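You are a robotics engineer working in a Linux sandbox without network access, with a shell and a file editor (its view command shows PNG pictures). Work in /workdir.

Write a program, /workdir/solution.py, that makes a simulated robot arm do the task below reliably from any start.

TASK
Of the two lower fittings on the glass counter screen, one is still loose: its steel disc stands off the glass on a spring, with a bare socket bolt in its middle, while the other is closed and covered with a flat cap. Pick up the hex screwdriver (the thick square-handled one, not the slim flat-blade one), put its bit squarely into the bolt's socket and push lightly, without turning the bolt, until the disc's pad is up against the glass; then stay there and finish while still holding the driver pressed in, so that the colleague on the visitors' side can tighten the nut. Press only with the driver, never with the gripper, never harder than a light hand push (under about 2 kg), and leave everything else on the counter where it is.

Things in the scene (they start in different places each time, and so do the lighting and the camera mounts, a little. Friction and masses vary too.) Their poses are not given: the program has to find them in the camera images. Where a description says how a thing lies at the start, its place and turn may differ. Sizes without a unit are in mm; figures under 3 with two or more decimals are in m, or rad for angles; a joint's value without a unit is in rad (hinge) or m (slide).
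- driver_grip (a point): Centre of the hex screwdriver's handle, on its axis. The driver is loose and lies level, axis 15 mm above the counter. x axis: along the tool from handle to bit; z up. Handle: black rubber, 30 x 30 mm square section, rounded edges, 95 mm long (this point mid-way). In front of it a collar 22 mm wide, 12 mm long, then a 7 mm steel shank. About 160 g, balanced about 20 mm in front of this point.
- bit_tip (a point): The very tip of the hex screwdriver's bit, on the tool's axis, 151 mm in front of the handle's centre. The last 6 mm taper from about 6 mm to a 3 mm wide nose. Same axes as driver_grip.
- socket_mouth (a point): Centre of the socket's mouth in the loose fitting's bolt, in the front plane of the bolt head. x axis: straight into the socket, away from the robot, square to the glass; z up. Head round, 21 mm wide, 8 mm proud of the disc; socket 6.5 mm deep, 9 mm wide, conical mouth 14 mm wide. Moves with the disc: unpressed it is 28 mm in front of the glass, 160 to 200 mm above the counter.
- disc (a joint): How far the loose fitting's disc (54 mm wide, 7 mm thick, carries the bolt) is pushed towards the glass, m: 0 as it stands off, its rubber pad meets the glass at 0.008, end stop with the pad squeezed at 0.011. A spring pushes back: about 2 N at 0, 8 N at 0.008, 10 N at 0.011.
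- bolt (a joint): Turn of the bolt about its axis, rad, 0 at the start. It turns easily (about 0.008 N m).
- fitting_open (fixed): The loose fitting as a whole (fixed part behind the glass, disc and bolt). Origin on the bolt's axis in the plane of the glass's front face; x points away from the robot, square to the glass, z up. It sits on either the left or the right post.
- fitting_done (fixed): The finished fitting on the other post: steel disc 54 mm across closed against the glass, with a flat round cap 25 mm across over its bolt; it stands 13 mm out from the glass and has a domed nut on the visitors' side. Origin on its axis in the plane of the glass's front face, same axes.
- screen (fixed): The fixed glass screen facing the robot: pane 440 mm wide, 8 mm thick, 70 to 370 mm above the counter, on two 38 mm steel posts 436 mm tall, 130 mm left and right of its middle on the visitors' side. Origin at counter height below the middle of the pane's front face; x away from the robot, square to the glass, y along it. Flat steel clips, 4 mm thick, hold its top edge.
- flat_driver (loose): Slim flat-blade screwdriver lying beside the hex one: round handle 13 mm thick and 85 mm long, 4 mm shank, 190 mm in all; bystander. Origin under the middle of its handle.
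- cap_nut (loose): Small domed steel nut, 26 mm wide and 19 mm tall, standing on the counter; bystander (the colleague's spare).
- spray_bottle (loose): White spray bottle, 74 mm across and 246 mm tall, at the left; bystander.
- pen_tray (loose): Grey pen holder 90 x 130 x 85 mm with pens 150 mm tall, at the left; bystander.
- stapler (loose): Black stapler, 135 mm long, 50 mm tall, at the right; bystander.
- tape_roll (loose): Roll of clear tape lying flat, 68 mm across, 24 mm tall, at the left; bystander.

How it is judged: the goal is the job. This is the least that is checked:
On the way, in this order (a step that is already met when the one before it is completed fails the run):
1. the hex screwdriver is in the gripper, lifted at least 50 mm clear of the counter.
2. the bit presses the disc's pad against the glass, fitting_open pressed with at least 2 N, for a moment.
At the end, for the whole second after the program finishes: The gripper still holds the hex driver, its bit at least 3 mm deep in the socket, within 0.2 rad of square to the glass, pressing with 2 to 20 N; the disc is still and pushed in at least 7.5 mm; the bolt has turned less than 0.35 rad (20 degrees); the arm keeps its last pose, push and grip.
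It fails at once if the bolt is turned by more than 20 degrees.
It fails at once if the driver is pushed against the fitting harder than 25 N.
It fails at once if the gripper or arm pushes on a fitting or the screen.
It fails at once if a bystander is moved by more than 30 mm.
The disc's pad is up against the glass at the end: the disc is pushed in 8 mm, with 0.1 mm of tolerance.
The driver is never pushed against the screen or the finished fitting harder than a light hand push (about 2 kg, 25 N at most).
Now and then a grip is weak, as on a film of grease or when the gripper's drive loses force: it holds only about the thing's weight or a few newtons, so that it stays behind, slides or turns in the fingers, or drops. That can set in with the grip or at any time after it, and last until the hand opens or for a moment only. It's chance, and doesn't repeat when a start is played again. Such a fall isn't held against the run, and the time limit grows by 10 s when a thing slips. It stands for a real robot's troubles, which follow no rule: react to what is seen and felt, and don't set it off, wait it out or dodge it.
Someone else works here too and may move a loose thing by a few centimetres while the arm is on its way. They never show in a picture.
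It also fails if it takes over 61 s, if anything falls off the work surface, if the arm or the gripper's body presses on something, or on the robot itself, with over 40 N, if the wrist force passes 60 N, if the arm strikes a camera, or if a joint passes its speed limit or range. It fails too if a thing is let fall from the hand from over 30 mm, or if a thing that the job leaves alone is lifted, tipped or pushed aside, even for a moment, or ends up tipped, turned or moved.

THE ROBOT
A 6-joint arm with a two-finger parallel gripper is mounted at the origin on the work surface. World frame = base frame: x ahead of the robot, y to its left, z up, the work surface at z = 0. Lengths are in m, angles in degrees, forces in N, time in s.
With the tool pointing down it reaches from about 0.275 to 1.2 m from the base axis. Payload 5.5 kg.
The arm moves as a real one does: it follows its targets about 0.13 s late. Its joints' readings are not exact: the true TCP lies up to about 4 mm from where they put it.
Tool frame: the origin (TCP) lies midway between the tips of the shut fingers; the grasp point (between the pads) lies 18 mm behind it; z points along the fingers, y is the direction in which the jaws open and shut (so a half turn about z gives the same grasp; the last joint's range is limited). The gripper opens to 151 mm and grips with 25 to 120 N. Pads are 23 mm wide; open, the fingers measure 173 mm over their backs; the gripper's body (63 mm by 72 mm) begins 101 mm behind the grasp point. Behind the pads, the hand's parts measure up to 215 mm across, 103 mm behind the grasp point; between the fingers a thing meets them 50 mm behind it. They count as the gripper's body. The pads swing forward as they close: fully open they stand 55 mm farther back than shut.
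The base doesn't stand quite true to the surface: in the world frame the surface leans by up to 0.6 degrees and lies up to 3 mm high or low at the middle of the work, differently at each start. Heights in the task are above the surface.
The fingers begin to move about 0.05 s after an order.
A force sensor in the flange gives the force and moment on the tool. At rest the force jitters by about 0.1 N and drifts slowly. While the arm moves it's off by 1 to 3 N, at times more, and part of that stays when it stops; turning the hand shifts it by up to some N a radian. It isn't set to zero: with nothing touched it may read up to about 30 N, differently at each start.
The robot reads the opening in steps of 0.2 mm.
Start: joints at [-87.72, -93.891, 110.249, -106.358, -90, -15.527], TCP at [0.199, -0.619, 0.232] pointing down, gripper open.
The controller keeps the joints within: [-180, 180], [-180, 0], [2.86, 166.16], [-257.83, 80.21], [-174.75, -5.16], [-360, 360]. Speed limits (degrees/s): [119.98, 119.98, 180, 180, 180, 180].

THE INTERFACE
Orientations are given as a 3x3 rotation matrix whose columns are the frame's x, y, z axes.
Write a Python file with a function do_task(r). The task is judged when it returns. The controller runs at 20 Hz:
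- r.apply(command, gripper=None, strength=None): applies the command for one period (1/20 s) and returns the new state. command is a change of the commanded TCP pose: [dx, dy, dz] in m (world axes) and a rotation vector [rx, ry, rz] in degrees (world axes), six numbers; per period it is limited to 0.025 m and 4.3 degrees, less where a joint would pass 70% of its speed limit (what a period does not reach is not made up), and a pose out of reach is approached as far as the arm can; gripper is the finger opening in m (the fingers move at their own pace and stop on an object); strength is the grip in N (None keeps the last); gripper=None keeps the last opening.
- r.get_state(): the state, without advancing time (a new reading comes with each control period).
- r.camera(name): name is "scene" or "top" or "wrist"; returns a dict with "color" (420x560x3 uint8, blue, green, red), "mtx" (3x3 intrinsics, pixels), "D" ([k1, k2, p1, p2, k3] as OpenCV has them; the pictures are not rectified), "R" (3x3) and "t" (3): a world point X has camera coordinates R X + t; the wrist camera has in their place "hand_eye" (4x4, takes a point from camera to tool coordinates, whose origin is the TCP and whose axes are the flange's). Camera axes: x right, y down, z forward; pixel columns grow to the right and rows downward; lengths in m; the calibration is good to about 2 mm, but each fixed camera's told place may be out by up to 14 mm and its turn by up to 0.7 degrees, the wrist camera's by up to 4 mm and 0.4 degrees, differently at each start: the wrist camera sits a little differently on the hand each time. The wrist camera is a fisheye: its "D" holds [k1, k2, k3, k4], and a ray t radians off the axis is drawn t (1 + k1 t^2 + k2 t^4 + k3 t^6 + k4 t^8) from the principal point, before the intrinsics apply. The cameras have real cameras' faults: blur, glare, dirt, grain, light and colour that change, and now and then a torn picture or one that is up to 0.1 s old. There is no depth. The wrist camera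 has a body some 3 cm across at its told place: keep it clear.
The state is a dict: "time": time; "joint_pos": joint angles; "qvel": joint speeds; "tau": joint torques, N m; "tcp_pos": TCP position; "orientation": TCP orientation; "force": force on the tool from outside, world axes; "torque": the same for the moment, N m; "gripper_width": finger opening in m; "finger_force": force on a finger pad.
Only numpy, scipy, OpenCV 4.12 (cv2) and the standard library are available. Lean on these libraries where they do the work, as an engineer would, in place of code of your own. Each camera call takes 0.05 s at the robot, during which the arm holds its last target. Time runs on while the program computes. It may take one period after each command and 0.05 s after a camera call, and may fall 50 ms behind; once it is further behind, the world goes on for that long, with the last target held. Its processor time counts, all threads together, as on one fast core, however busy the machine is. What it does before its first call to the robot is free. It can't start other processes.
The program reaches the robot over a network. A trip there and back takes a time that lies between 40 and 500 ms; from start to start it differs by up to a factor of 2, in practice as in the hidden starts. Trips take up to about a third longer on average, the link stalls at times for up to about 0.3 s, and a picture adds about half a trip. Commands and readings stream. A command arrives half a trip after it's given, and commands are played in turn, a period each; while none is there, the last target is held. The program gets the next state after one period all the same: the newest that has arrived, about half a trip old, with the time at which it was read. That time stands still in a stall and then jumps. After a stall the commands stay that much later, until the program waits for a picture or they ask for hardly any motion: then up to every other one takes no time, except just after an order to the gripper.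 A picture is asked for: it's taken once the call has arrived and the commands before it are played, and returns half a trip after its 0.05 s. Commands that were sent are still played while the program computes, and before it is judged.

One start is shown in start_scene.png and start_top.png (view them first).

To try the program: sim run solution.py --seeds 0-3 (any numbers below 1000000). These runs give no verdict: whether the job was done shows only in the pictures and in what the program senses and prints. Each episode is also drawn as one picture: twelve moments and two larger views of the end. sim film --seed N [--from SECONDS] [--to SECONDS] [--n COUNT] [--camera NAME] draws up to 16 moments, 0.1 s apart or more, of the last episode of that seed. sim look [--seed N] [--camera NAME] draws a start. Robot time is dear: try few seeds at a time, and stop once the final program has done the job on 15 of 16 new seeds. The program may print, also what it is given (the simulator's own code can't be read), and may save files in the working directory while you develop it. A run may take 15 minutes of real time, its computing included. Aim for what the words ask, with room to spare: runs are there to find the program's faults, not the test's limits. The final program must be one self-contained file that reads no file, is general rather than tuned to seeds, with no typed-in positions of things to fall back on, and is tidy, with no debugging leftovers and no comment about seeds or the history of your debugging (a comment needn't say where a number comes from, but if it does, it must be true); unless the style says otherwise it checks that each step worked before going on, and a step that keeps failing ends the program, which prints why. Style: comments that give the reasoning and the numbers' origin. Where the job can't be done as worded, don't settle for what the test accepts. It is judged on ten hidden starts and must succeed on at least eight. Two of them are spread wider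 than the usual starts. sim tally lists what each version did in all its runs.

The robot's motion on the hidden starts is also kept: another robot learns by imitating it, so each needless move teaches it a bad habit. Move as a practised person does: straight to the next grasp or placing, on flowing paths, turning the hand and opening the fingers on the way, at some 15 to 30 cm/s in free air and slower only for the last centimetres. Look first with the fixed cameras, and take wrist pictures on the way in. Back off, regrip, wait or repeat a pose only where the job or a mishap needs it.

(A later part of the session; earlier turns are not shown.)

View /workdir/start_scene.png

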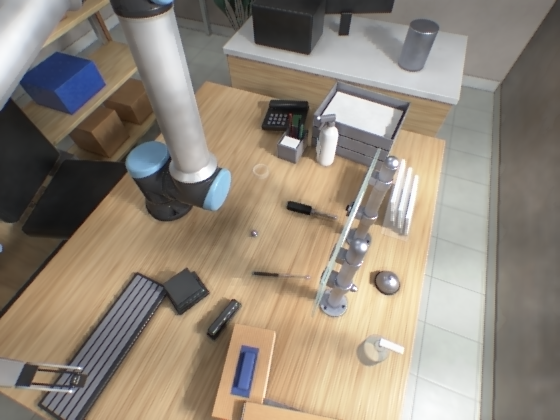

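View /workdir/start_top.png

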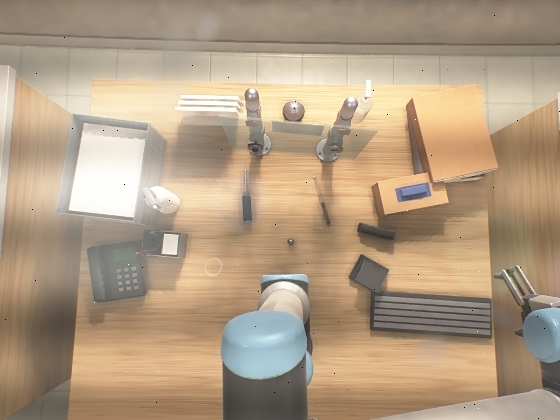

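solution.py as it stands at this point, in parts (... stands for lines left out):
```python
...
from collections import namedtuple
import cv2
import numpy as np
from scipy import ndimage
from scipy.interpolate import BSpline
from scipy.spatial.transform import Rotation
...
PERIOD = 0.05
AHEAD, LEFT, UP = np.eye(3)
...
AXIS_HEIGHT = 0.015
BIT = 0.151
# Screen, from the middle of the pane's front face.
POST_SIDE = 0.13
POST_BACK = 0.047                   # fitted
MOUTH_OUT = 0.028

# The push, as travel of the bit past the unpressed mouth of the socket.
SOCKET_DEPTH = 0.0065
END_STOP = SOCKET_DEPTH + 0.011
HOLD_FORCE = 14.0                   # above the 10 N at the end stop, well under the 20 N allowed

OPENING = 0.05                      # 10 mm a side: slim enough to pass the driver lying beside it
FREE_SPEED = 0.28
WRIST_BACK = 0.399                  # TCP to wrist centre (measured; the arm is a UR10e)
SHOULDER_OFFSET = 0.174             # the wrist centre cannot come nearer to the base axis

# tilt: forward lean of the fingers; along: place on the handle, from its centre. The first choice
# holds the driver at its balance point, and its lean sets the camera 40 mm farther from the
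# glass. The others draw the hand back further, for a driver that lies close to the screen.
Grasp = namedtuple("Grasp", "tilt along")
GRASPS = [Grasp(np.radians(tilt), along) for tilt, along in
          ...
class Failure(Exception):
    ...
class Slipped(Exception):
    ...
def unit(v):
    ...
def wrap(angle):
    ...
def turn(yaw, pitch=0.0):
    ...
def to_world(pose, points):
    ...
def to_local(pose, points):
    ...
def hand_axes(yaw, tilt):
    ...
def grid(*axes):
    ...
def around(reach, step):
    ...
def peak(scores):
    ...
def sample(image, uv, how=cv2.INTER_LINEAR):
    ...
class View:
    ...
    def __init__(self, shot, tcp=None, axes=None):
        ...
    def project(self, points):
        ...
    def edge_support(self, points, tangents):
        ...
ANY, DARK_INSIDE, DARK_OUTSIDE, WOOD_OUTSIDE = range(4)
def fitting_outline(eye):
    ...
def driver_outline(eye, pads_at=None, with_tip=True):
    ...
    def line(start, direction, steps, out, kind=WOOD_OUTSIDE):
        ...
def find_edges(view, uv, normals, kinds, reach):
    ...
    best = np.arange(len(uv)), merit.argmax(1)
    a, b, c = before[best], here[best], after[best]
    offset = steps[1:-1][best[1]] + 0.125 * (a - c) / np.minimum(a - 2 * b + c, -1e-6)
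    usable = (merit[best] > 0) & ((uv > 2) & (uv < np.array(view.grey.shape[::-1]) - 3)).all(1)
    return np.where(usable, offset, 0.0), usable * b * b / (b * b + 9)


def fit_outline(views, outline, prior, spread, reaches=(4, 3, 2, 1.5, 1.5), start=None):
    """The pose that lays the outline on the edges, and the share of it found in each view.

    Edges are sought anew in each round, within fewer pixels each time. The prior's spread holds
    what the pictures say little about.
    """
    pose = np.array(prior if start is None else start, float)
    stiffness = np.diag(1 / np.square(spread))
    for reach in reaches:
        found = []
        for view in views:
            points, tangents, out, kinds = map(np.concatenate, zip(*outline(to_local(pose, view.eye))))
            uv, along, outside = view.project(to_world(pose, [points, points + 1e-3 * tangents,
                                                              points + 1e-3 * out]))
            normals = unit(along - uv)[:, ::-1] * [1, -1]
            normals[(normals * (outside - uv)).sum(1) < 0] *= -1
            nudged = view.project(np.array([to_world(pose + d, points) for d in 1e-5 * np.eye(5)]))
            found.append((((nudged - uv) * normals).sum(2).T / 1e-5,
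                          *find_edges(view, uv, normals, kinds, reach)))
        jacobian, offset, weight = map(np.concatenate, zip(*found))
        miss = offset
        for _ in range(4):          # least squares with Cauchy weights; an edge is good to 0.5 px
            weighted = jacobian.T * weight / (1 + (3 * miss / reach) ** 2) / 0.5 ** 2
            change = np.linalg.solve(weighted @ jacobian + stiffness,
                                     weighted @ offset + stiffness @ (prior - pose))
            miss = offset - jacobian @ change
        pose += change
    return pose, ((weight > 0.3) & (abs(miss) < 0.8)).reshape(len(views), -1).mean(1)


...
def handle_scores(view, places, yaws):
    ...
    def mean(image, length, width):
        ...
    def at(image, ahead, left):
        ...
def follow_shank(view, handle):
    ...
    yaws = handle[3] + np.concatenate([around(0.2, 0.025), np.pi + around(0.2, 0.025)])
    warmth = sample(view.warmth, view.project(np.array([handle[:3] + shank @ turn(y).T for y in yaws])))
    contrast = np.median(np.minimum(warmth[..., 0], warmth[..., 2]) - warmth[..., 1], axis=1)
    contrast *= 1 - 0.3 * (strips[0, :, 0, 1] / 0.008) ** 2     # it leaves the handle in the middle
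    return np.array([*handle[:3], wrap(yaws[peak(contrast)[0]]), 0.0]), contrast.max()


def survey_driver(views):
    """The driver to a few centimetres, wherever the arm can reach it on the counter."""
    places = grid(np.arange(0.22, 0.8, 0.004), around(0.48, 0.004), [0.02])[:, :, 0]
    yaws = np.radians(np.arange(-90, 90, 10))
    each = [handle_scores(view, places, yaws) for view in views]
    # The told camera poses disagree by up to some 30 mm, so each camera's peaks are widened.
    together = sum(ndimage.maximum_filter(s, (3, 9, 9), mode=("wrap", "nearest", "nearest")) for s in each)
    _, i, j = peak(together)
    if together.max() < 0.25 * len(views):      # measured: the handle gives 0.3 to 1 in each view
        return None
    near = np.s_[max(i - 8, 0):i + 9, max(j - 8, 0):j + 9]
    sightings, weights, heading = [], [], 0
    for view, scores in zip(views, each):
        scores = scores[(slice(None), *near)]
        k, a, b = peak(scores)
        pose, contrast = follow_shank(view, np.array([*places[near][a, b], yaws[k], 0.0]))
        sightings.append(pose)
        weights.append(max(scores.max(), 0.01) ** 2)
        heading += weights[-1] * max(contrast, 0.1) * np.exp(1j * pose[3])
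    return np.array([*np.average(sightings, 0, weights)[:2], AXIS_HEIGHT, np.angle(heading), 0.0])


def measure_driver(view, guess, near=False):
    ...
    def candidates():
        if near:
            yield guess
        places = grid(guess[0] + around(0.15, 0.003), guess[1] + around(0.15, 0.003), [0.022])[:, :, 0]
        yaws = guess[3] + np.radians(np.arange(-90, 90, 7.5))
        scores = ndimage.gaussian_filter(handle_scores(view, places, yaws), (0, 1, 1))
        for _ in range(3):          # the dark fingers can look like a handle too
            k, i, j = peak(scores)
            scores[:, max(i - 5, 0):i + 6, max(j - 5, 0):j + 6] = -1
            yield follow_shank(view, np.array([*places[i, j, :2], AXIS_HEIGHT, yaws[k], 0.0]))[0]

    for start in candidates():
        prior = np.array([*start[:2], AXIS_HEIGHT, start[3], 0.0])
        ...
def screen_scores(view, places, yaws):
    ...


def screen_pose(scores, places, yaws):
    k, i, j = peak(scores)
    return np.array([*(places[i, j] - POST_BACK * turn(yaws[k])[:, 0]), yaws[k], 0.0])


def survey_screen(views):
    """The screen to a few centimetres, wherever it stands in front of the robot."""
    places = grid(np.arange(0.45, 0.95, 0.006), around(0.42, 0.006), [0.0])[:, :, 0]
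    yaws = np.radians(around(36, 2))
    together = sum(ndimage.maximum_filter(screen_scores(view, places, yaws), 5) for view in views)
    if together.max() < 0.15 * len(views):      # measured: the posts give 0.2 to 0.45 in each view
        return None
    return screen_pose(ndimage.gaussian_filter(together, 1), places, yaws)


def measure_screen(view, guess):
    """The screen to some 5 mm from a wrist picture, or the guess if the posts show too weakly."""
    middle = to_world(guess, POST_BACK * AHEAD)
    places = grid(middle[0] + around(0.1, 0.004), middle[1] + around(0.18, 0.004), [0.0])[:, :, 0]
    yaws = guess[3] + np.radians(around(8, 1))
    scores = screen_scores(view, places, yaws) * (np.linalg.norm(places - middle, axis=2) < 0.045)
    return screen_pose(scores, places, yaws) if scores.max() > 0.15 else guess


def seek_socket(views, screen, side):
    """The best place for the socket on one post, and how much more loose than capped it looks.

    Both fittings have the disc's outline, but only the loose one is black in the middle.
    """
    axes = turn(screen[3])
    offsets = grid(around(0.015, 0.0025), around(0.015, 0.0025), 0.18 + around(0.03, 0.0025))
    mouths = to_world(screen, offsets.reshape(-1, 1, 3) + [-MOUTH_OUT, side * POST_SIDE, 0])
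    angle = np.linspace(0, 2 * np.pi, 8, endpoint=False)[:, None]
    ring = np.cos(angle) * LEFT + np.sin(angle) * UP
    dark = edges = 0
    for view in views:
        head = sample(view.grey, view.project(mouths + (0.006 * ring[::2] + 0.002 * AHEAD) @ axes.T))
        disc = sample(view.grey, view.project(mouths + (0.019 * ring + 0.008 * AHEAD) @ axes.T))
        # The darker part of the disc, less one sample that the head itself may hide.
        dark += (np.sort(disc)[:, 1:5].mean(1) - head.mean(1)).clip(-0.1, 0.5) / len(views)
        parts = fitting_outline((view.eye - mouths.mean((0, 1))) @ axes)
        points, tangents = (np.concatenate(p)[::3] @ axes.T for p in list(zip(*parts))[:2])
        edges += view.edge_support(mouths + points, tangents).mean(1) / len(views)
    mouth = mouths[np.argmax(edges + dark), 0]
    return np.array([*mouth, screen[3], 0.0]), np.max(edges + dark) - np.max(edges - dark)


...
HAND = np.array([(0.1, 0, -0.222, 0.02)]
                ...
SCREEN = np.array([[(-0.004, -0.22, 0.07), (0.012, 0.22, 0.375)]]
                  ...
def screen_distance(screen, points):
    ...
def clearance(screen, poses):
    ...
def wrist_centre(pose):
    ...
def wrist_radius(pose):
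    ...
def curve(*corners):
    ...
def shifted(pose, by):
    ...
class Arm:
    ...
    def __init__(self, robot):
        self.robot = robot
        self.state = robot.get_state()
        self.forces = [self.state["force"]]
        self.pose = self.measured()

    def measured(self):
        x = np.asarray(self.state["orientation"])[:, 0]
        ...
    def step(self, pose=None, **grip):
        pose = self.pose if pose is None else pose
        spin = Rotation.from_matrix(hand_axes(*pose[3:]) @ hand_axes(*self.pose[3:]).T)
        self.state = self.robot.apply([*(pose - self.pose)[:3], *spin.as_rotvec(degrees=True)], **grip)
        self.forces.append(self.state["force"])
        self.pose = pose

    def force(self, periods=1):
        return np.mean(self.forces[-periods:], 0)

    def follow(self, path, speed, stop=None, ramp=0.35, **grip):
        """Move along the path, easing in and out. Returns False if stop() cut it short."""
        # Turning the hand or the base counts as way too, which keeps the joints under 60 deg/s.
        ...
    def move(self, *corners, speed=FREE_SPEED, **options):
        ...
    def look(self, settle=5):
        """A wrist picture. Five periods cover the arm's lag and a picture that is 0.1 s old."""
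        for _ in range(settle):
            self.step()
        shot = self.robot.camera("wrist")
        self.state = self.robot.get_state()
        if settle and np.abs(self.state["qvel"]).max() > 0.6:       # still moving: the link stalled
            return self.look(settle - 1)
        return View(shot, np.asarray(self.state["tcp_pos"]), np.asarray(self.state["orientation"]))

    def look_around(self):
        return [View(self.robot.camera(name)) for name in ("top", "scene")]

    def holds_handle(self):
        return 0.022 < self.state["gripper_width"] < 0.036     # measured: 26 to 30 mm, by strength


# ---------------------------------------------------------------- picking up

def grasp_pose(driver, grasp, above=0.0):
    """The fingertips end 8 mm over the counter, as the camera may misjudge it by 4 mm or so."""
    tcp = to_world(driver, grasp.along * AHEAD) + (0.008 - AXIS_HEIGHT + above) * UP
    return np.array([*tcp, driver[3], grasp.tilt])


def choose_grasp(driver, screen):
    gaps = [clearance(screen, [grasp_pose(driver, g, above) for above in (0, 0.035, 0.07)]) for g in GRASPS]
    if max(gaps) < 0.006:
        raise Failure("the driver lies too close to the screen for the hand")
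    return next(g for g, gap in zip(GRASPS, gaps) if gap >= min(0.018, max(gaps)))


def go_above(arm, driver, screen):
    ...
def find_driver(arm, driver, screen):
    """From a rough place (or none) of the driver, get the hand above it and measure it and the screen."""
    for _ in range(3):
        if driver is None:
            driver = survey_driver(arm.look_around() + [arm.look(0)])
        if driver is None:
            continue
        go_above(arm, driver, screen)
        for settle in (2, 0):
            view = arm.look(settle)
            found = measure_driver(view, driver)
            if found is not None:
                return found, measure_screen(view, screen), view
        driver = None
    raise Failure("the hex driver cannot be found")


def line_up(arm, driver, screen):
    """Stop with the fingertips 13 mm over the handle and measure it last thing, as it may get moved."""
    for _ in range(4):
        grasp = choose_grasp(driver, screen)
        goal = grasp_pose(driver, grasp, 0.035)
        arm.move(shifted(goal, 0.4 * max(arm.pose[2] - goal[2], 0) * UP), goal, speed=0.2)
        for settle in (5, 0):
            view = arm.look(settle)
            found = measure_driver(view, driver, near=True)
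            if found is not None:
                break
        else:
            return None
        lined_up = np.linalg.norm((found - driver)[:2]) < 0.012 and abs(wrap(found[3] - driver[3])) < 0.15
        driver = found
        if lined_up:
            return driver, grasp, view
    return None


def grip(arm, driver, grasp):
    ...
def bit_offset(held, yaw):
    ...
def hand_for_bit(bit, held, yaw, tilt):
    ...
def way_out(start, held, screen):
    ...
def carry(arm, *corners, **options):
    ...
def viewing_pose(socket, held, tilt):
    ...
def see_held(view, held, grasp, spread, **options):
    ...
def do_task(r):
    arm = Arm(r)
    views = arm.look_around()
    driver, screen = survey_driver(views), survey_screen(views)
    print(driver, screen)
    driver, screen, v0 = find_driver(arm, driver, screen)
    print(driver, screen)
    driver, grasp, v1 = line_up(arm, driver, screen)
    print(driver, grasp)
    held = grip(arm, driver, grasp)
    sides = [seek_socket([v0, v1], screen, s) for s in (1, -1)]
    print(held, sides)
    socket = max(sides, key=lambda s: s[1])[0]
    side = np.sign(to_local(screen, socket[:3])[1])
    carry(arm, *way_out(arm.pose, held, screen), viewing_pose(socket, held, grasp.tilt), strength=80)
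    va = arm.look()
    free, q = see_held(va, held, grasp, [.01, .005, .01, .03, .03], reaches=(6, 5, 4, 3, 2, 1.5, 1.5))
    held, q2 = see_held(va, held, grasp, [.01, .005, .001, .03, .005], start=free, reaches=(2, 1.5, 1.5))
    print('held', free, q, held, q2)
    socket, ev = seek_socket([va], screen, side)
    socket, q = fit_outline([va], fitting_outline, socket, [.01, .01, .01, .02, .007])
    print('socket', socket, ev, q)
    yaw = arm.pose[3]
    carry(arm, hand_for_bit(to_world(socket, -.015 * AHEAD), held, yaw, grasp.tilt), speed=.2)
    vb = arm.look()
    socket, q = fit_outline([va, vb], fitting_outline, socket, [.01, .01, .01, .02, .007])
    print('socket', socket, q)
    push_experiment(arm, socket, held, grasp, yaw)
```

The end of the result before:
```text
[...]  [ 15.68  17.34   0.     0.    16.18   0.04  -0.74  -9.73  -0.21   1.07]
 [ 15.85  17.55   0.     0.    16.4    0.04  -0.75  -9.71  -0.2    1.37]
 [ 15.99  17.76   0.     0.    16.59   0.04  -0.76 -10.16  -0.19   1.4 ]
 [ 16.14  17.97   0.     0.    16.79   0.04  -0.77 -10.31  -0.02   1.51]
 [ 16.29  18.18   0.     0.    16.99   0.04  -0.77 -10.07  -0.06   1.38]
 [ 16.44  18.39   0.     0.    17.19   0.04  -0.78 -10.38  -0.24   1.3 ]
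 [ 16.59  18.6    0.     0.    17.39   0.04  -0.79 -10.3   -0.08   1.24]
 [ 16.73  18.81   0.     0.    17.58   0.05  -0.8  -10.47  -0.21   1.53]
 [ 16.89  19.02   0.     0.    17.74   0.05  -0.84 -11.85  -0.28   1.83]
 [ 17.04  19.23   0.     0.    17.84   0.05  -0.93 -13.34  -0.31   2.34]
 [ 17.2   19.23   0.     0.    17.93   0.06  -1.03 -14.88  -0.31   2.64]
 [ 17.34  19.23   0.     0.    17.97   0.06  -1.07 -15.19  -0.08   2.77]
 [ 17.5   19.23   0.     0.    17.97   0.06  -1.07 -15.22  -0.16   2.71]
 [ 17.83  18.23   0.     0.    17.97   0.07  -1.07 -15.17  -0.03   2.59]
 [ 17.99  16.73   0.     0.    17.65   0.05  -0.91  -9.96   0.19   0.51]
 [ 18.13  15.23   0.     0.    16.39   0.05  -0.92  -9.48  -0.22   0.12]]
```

```bash
cd /workdir; python3 - <<'E'
s=open('solution.py').read()
s=s[:s.index("# ---------------------------------------------------------------- picking up")]
s=s.replace('''END_STOP = SOCKET_DEPTH + 0.011
HOLD_FORCE = 14.0                   # above the 10 N at the end stop, well under the 20 N allowed
''','''END_STOP = SOCKET_DEPTH + 0.011
SPRING_RATE = 8 / 0.011             # from 2 N at rest to 10 N at the end stop
STOP_RATE = 10e3                    # measured: arm and grip give way by 0.1 mm a newton at the stop
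HOLD_FORCE = (11.5, 17.0)           # above the spring's 10 N and under 20 N, with room for sensor error
''')
s=s.replace('''FREE_SPEED = 0.28
''','''GRIP_FORCE = 80.0
FREE_SPEED = 0.28
''')
s=s.replace('''        self.pose = self.measured()

    def measured''','''        self.pose = self.measured()
        self.firm_above = None      # height at which a light grip is to become a firm one

    def measured''')
s=s.replace('''        spin = Rotation.from_matrix(hand_axes(*pose''','''        if self.firm_above is not None and self.state["tcp_pos"][2] > self.firm_above:
            grip, self.firm_above = {"strength": GRIP_FORCE, **grip}, None
        spin = Rotation.from_matrix(hand_axes(*pose''')
s=s.replace('''    def force(self''','''    def wait(self, periods):
        for _ in range(periods):
            self.step()

    def force(self''')
s=s.replace('''        for _ in range(settle):
            self.step()
        shot''','''        self.wait(settle)
        shot''')
s+='''# ---------------------------------------------------------------- hand poses

def grasp_pose(driver, grasp, above=0.0):
    """The fingertips end 8 mm over the counter, as the camera may misjudge it by 4 mm or so."""
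    tcp = to_world(driver, grasp.along * AHEAD) + (0.008 - AXIS_HEIGHT + above) * UP
    return np.array([*tcp, driver[3], grasp.tilt])


def choose_grasp(driver, screen):
    gaps = [clearance(screen, [grasp_pose(driver, g, above) for above in (0, 0.035, 0.07)]) for g in GRASPS]
    if max(gaps) < 0.006:
        raise Failure("the driver lies too close to the screen for the hand")
    return next(g for g, gap in zip(GRASPS, gaps) if gap >= min(0.018, max(gaps)))


def way_to_driver(start, driver, screen):
    """A path to 110 mm over the handle, drawn back from the screen as far as needed."""
    back = -turn(screen[3])[:, 0]
    for retreat in np.arange(0.01, 0.16, 0.015):
        goal = shifted(grasp_pose(driver, GRASPS[0], 0.11), retreat * back)
        goal[3] = start[3] + wrap(goal[3] - start[3])
        # Stay high over the things on the counter, and pass the robot's base at a distance.
        middle = shifted(start + 0.75 * (goal - start), retreat * back)
        middle[2] = max(start[2], goal[2])
        middle[:2] *= max(1, 0.37 / np.hypot(*middle[:2]))
        path = curve(start, middle, goal)
        # The screen may be known to only some 30 mm here.
        if clearance(screen, path[::2]) >= min(0.04, clearance(screen, path[:1]) - 0.002):
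            return path
    raise Failure("there is no way to the driver past the screen")


def way_out(start, held, screen):
    """Corners that lift the lying driver and draw its bit back in front of the glass."""
    shank = start[:3] + to_world(held, np.outer(np.linspace(0.05, BIT, 12), AHEAD)) @ turn(start[3]).T
    # The pane ends 70 mm over the counter: a shank that lies under it has to come out low.
    rise = 0.04 if screen_distance(screen, shank + 0.08 * UP).min() < 0.012 else 0.07
    lifted = shifted(start, rise * UP)
    too_near = to_local(screen, shank[-1])[0] + 0.06
    if too_near < 0.02:
        return [lifted]
    slant = np.cos(start[3] - screen[3])
    back = turn(start[3])[:, 0] / slant if slant > 0.5 else turn(screen[3])[:, 0]
    # From beside the pane's end, two more corners keep the way out straight.
    shares = (0, 0.2, 0.8, 1) if too_near > 0.06 else (0, 1)
    return [shifted(lifted, -share * too_near * back) for share in shares]


def spring_force(travel):
    """What the bit should feel when it is this far past the mouth and in the socket."""
    return 2 + SPRING_RATE * (travel - SOCKET_DEPTH) if travel > SOCKET_DEPTH else 0.0


# ---------------------------------------------------------------- the job

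class Job:
    def __init__(self, robot):
        self.arm = Arm(robot)
        self.screen = self.driver = None    # poses; the driver's is where it lies or last lay
        self.grasp = None
        self.held = None                    # the driver's pose in a level frame at the TCP
        self.sag = 0.0                      # how much lower than at first it may sit in the fingers
        self.socket = None                  # pose of the unpressed mouth
        self.views = []                     # wrist pictures from the way to the driver

    def run(self):
        self.survey()
        lost = True
        for _ in range(4):                  # a round takes some 12 s, so four fit in the time limit
            try:
                self.pick_up(lost)
                self.press(self.present())
                return
            except Slipped as mishap:
                print(f"{mishap}; taking it up afresh")
                lost = self.let_go()
        raise Failure("the driver keeps slipping")

    # ---- picking up

    def survey(self):
        for _ in range(3):
            views = self.arm.look_around()
            self.driver, self.screen = survey_driver(views), survey_screen(views)
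            if self.driver is not None and self.screen is not None:
                return
        raise Failure(f"the fixed cameras do not show the {'screen' if self.screen is None else 'hex driver'}")

    def find_driver(self):
        """Go above the driver's rough place, and measure it and the screen from there."""
        for _ in range(3):
            self.arm.follow(way_to_driver(self.arm.pose, self.driver, self.screen), FREE_SPEED,
                            ramp=0.5, gripper=OPENING)
            for settle in (2, 0):           # a second picture, should the first be torn
                view = self.arm.look(settle)
                found = measure_driver(view, self.driver)
                if found is not None:
                    self.driver, self.screen, self.views = found, measure_screen(view, self.screen), [view]
                    return
            self.search(view)
        raise Failure("the hex driver cannot be found")

    def search(self, wrist_view):
        found = survey_driver([wrist_view, *self.arm.look_around()])
        if found is not None:
            self.driver = found

    def line_up(self):
        """Stop with the fingertips 13 mm over the handle and measure it last thing: it may get moved."""
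        for _ in range(4):
            self.grasp = choose_grasp(self.driver, self.screen)
            goal = grasp_pose(self.driver, self.grasp, 0.035)
            drop = self.arm.pose[2] - goal[2]
            corner = shifted(goal, 0.4 * drop * UP) if drop > 0 else shifted(self.arm.pose, -drop * UP)
            self.arm.move(corner, goal, speed=0.2)
            for settle in (5, 0):
                view = self.arm.look(settle)
                found = measure_driver(view, self.driver, near=True)
                if found is not None:
                    break
            else:
                return False
            change, self.driver = found - self.driver, found
            if np.hypot(*change[:2]) < 0.012 and abs(wrap(change[3])) < 0.15:
                self.views = [self.views[0], view]
                return True
        return False

    def pick_up(self, lost):
        arm = self.arm
        for _ in range(3):
            if lost:
                self.find_driver()
            lost = not self.line_up()
            if not lost:
                break
        else:
            raise Failure("the driver cannot be made out from close by")
        goal, free = grasp_pose(self.driver, self.grasp), arm.force(3)
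        if not arm.move(shifted(goal, 0.025 * UP), goal, speed=0.12, ramp=0.25,
                        stop=lambda: (arm.force() - free)[2] > 15):
            arm.move(shifted(goal, 0.035 * UP))
            raise Slipped("the fingers landed on something")
        arm.wait(2)
        # The pads swing forward as they squeeze and so press the driver onto the counter: 10 N at
        # the lightest grip, 30 N at the firm one (measured). So that one waits for the lift.
        arm.step(gripper=0.0, strength=25)
        for _ in range(20):
            arm.step()
            if arm.state["finger_force"] > 15 or arm.state["gripper_width"] < 0.02:
                break
        if not arm.holds_handle():
            raise Slipped("the fingers did not close on the handle")
        # The fingers centre the handle, and squeezing carries it 1 mm down (measured).
        centre = to_local(np.array([*arm.measured()[:4], 0.0]), self.driver[:3])
        self.held, self.sag = np.array([centre[0], 0.0, centre[2] - 0.001, 0.0, 0.0]), 0.0
        arm.firm_above = goal[2] + 0.003

    def let_go(self):
        """After a slip, lay the driver back on its free spot. Returns whether it has to be sought."""
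        arm = self.arm
        arm.firm_above = None
        arm.wait(4)                         # empty fingers shut meanwhile
        width, home = arm.state["gripper_width"], grasp_pose(self.driver, self.grasp)
        if width < 0.004:
            arm.step(gripper=OPENING)
            view = arm.look(3)
            found = measure_driver(view, np.array([*arm.pose[:4], 0.0]))
            if found is None:
                self.search(view)
            else:
                self.driver = found
            return True
        if width < OPENING - 0.005 and arm.pose[2] > home[2] + 0.01:
            corners = way_out(home, self.held, self.screen)[::-1]
            over = corners[0].copy()
            over[2] = max(over[2], arm.pose[2])
            # Let go 3 mm up, and ease the grip first: a driver that hangs askew then turns level.
            goal = shifted(home, (0.003 + (self.sag if arm.holds_handle() else 0.012)) * UP)
            arm.move(over, *corners, shifted(goal, 0.02 * UP), speed=0.2)
            free = arm.force(3)
            arm.move(goal, speed=0.04, strength=25, stop=lambda: (arm.force() - free)[2] > 10)
            arm.wait(2)
        arm.step(gripper=OPENING)
        for _ in range(20):
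            arm.step()
            if arm.state["gripper_width"] > OPENING - 0.008:
                return False
        raise Failure("the gripper does not open")

    # ---- bringing the bit to the socket

    def bit_offset(self):
        return turn(self.socket[3]) @ to_world(self.held, BIT * AHEAD)

    def hand_for(self, bit):
        """The hand pose, square to the glass, with the bit's tip at this place in the socket's frame."""
        return np.array([*(to_world(self.socket, bit) - self.bit_offset()), self.socket[3], self.grasp.tilt])

    def carry(self, *corners, **options):
        if not self.arm.move(*corners, stop=lambda: not self.arm.holds_handle(), **options):
            raise Slipped("the driver left the fingers")

    def viewing_pose(self):
        """On the way up to the socket, where the camera sees it well from the front.

        With the steep view from the last stop, this gives the socket's height by triangulation.
        """
        below = min(0.1, self.socket[2] - 0.08)
        for gap in np.arange(0.08, 0.029, -0.01):
            pose = self.hand_for([-gap, 0, -below])
            if wrist_radius(pose) > SHOULDER_OFFSET + 0.06:
                break
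        if wrist_radius(pose) < SHOULDER_OFFSET + 0.01:
            raise Failure("the fitting is too near the robot's base")
        return pose

    def look_at_driver(self, with_tip, settle=5):
        """A wrist picture in which the driver sits as it was gripped; else it has slipped.

        Near the fitting the tip shows against steel, so only the handle and shank are used.
        """
        def outline(eye):
            return driver_outline(eye, self.grasp.along, with_tip)

        for wait in (settle, 0):
            view = self.arm.look(wait)
            in_hand = [View(view.shot, np.zeros(3), hand_axes(0.0, self.grasp.tilt))]
            pose, share = fit_outline(in_hand, outline, self.held, [0.01, 0.005, 0.004, 0.03, 0.02],
                                      reaches=(6, 5, 4, 3, 2, 1.5, 1.5))
            slide, _, rise, _, pitch = pose - self.held
            seen = share[0] > 0.5 and self.arm.holds_handle()
            if seen and abs(slide) < 0.003 and abs(rise) < 0.005 and abs(pitch) < 0.045:
                if with_tip:
                    # Height and pitch lie along the line of sight; the pick-up knows them better.
                    self.held = fit_outline(in_hand, outline, self.held, [0.01, 0.005, 0.001, 0.03, 0.005],
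                                            reaches=(2, 1.5, 1.5), start=pose)[0]
                return view
        self.sag = max(-rise, 0.0) if seen else 0.012
        raise Slipped("the driver has moved in the fingers")

    def fit_socket(self, views, guess):
        """Update the socket's place if its outline is found in all the views. The yaw is the screen's."""
        pose, share = fit_outline(views, fitting_outline, guess, [0.01, 0.01, 0.01, 0.02, 0.007])
        if share.min() > 0.55:
            self.socket = np.array([*pose[:3], self.screen[3], 0.0])
        return share.min() > 0.55

    def present(self):
        """Carry the driver to below the loose fitting and measure both. Returns the picture."""
        # Worked out while the arm stands anyway; the close picture confirms the choice.
        sides = sorted([(*seek_socket(self.views, self.screen, side), side) for side in (1, -1)],
                       key=lambda found: -found[1])
        corners = way_out(self.arm.pose, self.held, self.screen)
        for self.socket, _, side in sides:
            self.carry(*corners, self.viewing_pose())
            corners = []
            for settle in (5, 0):
                view = self.look_at_driver(True, settle)
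                guess, looseness = seek_socket([view], self.screen, side)
                if looseness > 0.2 and self.fit_socket([view], guess):     # measured: 0.8 if loose
                    return view
        raise Failure("neither fitting shows a bare socket bolt")

    # ---- pressing

    def press(self, front_view):
        # Should the bit meet the flat of the head, it is the height that is off: the camera
        # looks down on it. The mouth catches 5 mm either way.
        for lift in (0.0, 0.005, -0.005):
            self.carry(self.hand_for([-0.015, 0, lift]), speed=0.2)
            for settle in (5, 0, 0):
                if self.fit_socket([front_view, self.look_at_driver(False, settle)], self.socket):
                    break
            else:
                raise Failure("the socket cannot be made out from close by")
            if self.push(np.array([0.0, lift])):
                return
        raise Failure("the bit does not go into the socket")

    def push(self, aim):
        """Push the bit in until the disc rests on its end stop. If it misses, draw back: False."""
        arm, axes, offset = self.arm, turn(self.socket[3]), self.bit_offset()
        bit = to_local(self.socket, arm.pose[:3] + offset)
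        zero, speed, nudges = arm.force(4), 0.0, 0

        def feel(periods):
            """The bit's travel past the mouth, the push on it, and the sideways force."""
            force = (arm.force(periods) - zero) @ axes
            return to_local(self.socket, arm.state["tcp_pos"] + offset)[0], -force[0], force[1:]

        def draw_back():
            self.carry(self.hand_for([-0.015, *bit[1:]]), speed=0.06, ramp=0.2)

        for _ in range(round(12 / PERIOD)):
            travel, push, sideways = feel(2)
            if not arm.holds_handle():
                draw_back()
                raise Slipped("the driver left the fingers")
            if travel < -0.003:
                zero = arm.force(6)         # still in free air: follow the sensor's drift
            elif travel < END_STOP - 0.004 and push > spring_force(travel + 0.002) + 2.5:
                # The spring answers too early: the bit is on the head. On the conical mouth it is
                # pushed towards the middle, and goes there; on the flat it has to come off first.
                arm.wait(7)
                travel, push, sideways = feel(3)
                speed = 0.0
                if push > spring_force(travel + 0.002) + 1.5:
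                    if np.linalg.norm(sideways) < 1.0 or nudges == 2:
                        draw_back()
                        return False
                    nudges += 1
                    bit[1:] = aim = aim + 0.003 * unit(sideways)
                    arm.move(self.hand_for(bit), speed=0.01, ramp=0.15)
                    arm.wait(6)
                continue
            elif push < spring_force(travel - 0.002) - 2 or travel > END_STOP + 0.0035:
                # The hand goes on and the spring does not: the next picture tells if the handle slid.
                draw_back()
                self.look_at_driver(False)
                return False
            elif push > HOLD_FORCE[0]:
                arm.wait(7)                 # the orders under way add some 3 N
                push = feel(3)[1]
                if push > HOLD_FORCE[1]:
                    bit[0] -= (push - np.mean(HOLD_FORCE)) / STOP_RATE
                    arm.step(self.hand_for(bit))
                elif push > HOLD_FORCE[0] - 0.5:
                    print(f"done: holding the disc against the glass with {push:.1f} N")
                    return True
                continue
            # Force is felt some 0.25 s late (measured), so slow down ahead of the stiff end stop,
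            # by whichever of travel and force puts it nearer.
            room = min(END_STOP - 0.0005 - travel, (9.5 - push) / SPRING_RATE)
            speed = min(speed + 0.008, np.interp(bit[0], [-0.008, 0.0], [0.03, 0.012]), max(room / 0.55, 0.0012))
            # Never run far ahead of the readings: they stand still when the link stalls.
            bit[0] = max(bit[0], min(bit[0] + speed * PERIOD, travel + max(push, 0) / STOP_RATE + 0.5 * speed))
            bit[1:] += 0.3 * (aim - bit[1:])
            arm.step(self.hand_for(bit))
        raise Failure("the push does not settle")


def do_task(r):
    try:
        Job(r).run()
    except Failure as failure:
        print(f"stopped: {failure}")
'''
open('solution.py','w').write(s)
E
cat > dev/trace.py <<'E'
TAG='t'
def _wrap(name,fmt):
    f=globals()[name]
    def g(*a,**k):
        o=f(*a,**k);m=fmt(o,a,k)
        if m is not None:print(' ',name,m)
        return o
    globals()[name]=g
_wrap('fit_outline',lambda o,a,k:f"{a[1].__name__[:4]} {(o[0]*1e3).round(1)} d{((o[0]-a[2])*1e3).round(1)} {o[1].round(2)}")
_wrap('seek_socket',lambda o,a,k:f"{a[2]} {o[0][:3]} {o[1]:.2f}")
_wrap('choose_grasp',lambda o,a,k:None if o==GRASPS[0] else o)
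for n in('survey_driver','survey_screen','measure_screen'):_wrap(n,lambda o,a,k:str(o))
_push=Job.push
def push(self,aim):
    i=len(self.arm.robot.log);z=self.arm.force(4);off=self.bit_offset();S=self.socket.copy()
    try: return _push(self,aim+OFFSET(self))
    finally:
        T=np.array([[s['time'],*to_local(S,s['tcp_pos']+off)*1e3,*(s['force']-z)@turn(S[3])] for s,c,k in self.arm.robot.log[i:]]);EXTRA.setdefault('T',[]).append(T)
        print('  push t %.1f-%.1f end'%(T[0,0],T[-1,0]),T[-1,1:].round(1),'max',T[:,4].min().round(1),'contact',T[np.argmax((T[:,4]<-2.4)&(T[:,1]>-2)),1].round(1))
Job.push=push
OFFSET=lambda s:0
E
cat solution.py dev/rec.py dev/trace.py > dev/run.py; sim run dev/run.py --seeds 6-9
```

```text
seed 6: ran (15.62 s, 0.45 s of it while the program computed)
  peaks (forces smoothed over 0.04 s; joint_speed as a share of its limit): {'wrist_N': 13.81, 'joint_speed': 0.37}
  printed:
      survey_driver [ 0.4348 -0.2126  0.015   0.1351  0.    ]
      survey_screen [ 0.6617 -0.0818  0.     -0.1745  0.    ]
      fit_outline driv [ 420.2 -215.9   13.   109.1   -0.2] d[  0.4   2.7  -2.  -26.   -0.2] [0.71]
      measure_screen [ 0.6616 -0.0906  0.     -0.1571  0.    ]
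      fit_outline driv [ 420.8 -215.1   20.2  105.7    0.2] d[ 0.6  0.8  5.2 -3.4  0.2] [0.66]
      fit_outline driv [  394.9  -359.     28.5 -1812.      0.5] d[ 4.6  6.9 13.5 36.5  0.5] [0.4]
      fit_outline driv [ 435.7 -213.5   18.3  106.2    0.7] d[ 12.5   2.4   3.3 -27.9   0.7] [0.87]
      fit_outline driv [ 436.8 -213.5   20.   110.     1.5] d[ 1.1 -0.1  5.   3.8  1.5] [0.99]
      seek_socket 1 [0.66   0.0463 0.195 ] 0.63
      seek_socket -1 [ 0.6239 -0.2138  0.19  ] -0.13
      fit_outline outl [-17.7  -1.4   6.8  -0.4  14.6] d[ 0.4 -1.4  0.9 -0.4 14.6] [0.95]
      fit_outline outl [-17.9  -1.4   6.3  -0.2   3.9] d[ 0.2 -1.4  0.4 -0.2  3.9] [0.95]
      seek_socket 1 [0.6695 0.0423 0.19  ] 0.69
      fit_outline fitt [ 656.6   43.9  201.  -182.6    2.3] d[-12.9   1.6  11.  -25.5   2.3] [0.72]
      fit_outline outl [-17.5  -1.4   6.7  -3.   18.1] d[ 0.3 -0.   0.4 -2.8 14.2] [0.95]
      fit_outline fitt [ 657.7   43.6  200.2 -179.9    5.6] d[  1.1  -0.3  -0.9 -22.8   5.6] [0.75 0.93]
    done: holding the disc against the glass with 13.5 N
      push t 9.7-14.2 end [ 18.2   0.1  -1.1 -14.4  -0.5   2.2] max -14.6 contact 6.6
    /workdir/data/r_t_13851.pkl
seed 7: ran (15.28 s, 0.42 s of it while the program computed)
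  peaks (forces smoothed over 0.04 s; joint_speed as a share of its limit): {'wrist_N': 13.66, 'joint_speed': 0.28}
  printed:
      survey_driver [ 0.5207 -0.0043  0.015   0.484   0.    ]
      survey_screen [ 0.6733 -0.0431  0.     -0.1047  0.    ]
      fit_outline driv [528.3  -9.4  18.8 427.9   0.3] d[ 1.6  0.9  3.8 -6.1  0.3] [1.]
      measure_screen [ 0.6814 -0.0463  0.     -0.1222  0.    ]
      fit_outline driv [528.3  -8.7  18.7 423.6   0.6] d[ 0.   0.7  3.7 -4.3  0.6] [1.]
      seek_socket 1 [0.6741 0.0831 0.1875] -0.08
      seek_socket -1 [ 0.6396 -0.1772  0.16  ] 0.60
      fit_outline outl [-17.8   0.7   4.8   1.7  -8.1] d[ 0.2  0.7 -1.   1.7 -8.1] [0.97]
      fit_outline outl [-17.8   0.7   5.2   1.7  -2.1] d[ 0.3  0.7 -0.6  1.7 -2.1] [0.97]
      seek_socket -1 [ 0.6452 -0.1728  0.1525] 0.72
      fit_outline fitt [ 637.4 -171.2  161.1 -119.4    1.1] d[-7.8  1.6  8.6  2.8  1.1] [0.87]
      fit_outline outl [-18.4   0.7   3.6   2.1   8.1] d[-0.6 -0.  -1.6  0.5 10.3] [0.98]
      fit_outline fitt [ 637.4 -171.4  161.  -111.4    3.5] d[ 0.1 -0.2 -0.1 10.8  3.5] [0.87 0.96]
    done: holding the disc against the glass with 13.6 N
      push t 9.3-13.9 end [ 18.4   0.2  -0.9 -14.   -0.2   2.4] max -14.0 contact 6.8
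    /workdir/data/r_t_33974.pkl
seed 8: ran (16.48 s, 0.37 s of it while the program computed)
  peaks (forces smoothed over 0.04 s; joint_speed as a share of its limit): {'wrist_N': 14.03, 'joint_speed': 0.39}; upsets: ['driver was moved 16 mm at 4.0 s']
  printed:
      survey_driver [0.4172 0.1671 0.015  0.4089 0.    ]
      survey_screen [0.6855 0.0295 0.     0.1396 0.    ]
      fit_outline driv [420.4 194.6  16.3 388.3   1. ] d[6.2 3.6 1.3 4.4 1. ] [1.]
      measure_screen [0.6773 0.0351 0.     0.1047 0.    ]
      fit_outline driv [420.1 195.9  16.7 383.1   0.8] d[-0.3  1.2  1.7 -5.3  0.8] [1.]
      seek_socket 1 [0.6485 0.1603 0.175 ] -0.08
      seek_socket -1 [ 0.6633 -0.0996  0.18  ] 0.70
      fit_outline outl [-18.    0.9   5.1  -3.1   5.8] d[-0.   0.9 -0.8 -3.1  5.8] [0.98]
      fit_outline outl [-18.    0.9   5.2  -3.1   2.2] d[-0.   0.9 -0.7 -3.1  2.2] [0.98]
      seek_socket -1 [ 0.6605 -0.0974  0.18  ] 0.74
      fit_outline fitt [663.3 -97.9 177.6 105.    3. ] d[ 2.8 -0.5 -2.4  0.3  3. ] [0.88]
      fit_outline outl [-18.1   0.9   4.7  -2.1  11.9] d[-0.1 -0.1 -0.5  1.   9.7] [0.95]
      fit_outline fitt [664.  -98.  177.1 106.2   6.2] d[ 0.7 -0.1 -0.5  1.4  6.2] [0.88 0.93]
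    done: holding the disc against the glass with 14.0 N
      push t 10.4-15.1 end [ 18.4   0.2  -0.9 -14.3   0.2   2. ] max -14.5 contact 6.7
    /workdir/data/r_t_3363.pkl
seed 9: stopped at 5.13 s: the arm or the gripper's body pressed on something with over 40 N (gripper body on mask_box_c0) (5.13 s, 0.36 s of it while the program computed)
  peaks (forces smoothed over 0.04 s; joint_speed as a share of its limit): {'wrist_N': 42.8, 'joint_speed': 0.2}; upsets: ['driver was moved 22 mm at 2.7 s']
  printed:
      survey_driver [ 0.5195 -0.256   0.015   0.5736  0.    ]
      survey_screen [ 0.6857 -0.0082  0.      0.1745  0.    ]
      fit_outline driv [ 514.4 -278.3   16.   605.9    0.8] d[ 0.9 -4.3  1.  32.3  0.8] [0.99]
      measure_screen [ 0.6893 -0.0129  0.      0.1047  0.    ]
      fit_outline driv [ 513.6 -277.9   15.6  597.2    0.8] d[-0.8  0.3  0.6 -8.7  0.8] [0.97]
seed 6 drawn, picture: /workdir/pics/film_11_6.png
seed 7 drawn, picture: /workdir/pics/film_11_7.png
seed 8 drawn, picture: /workdir/pics/film_11_8.png
seed 9 drawn, picture: /workdir/pics/film_11_9.png
4 run
```

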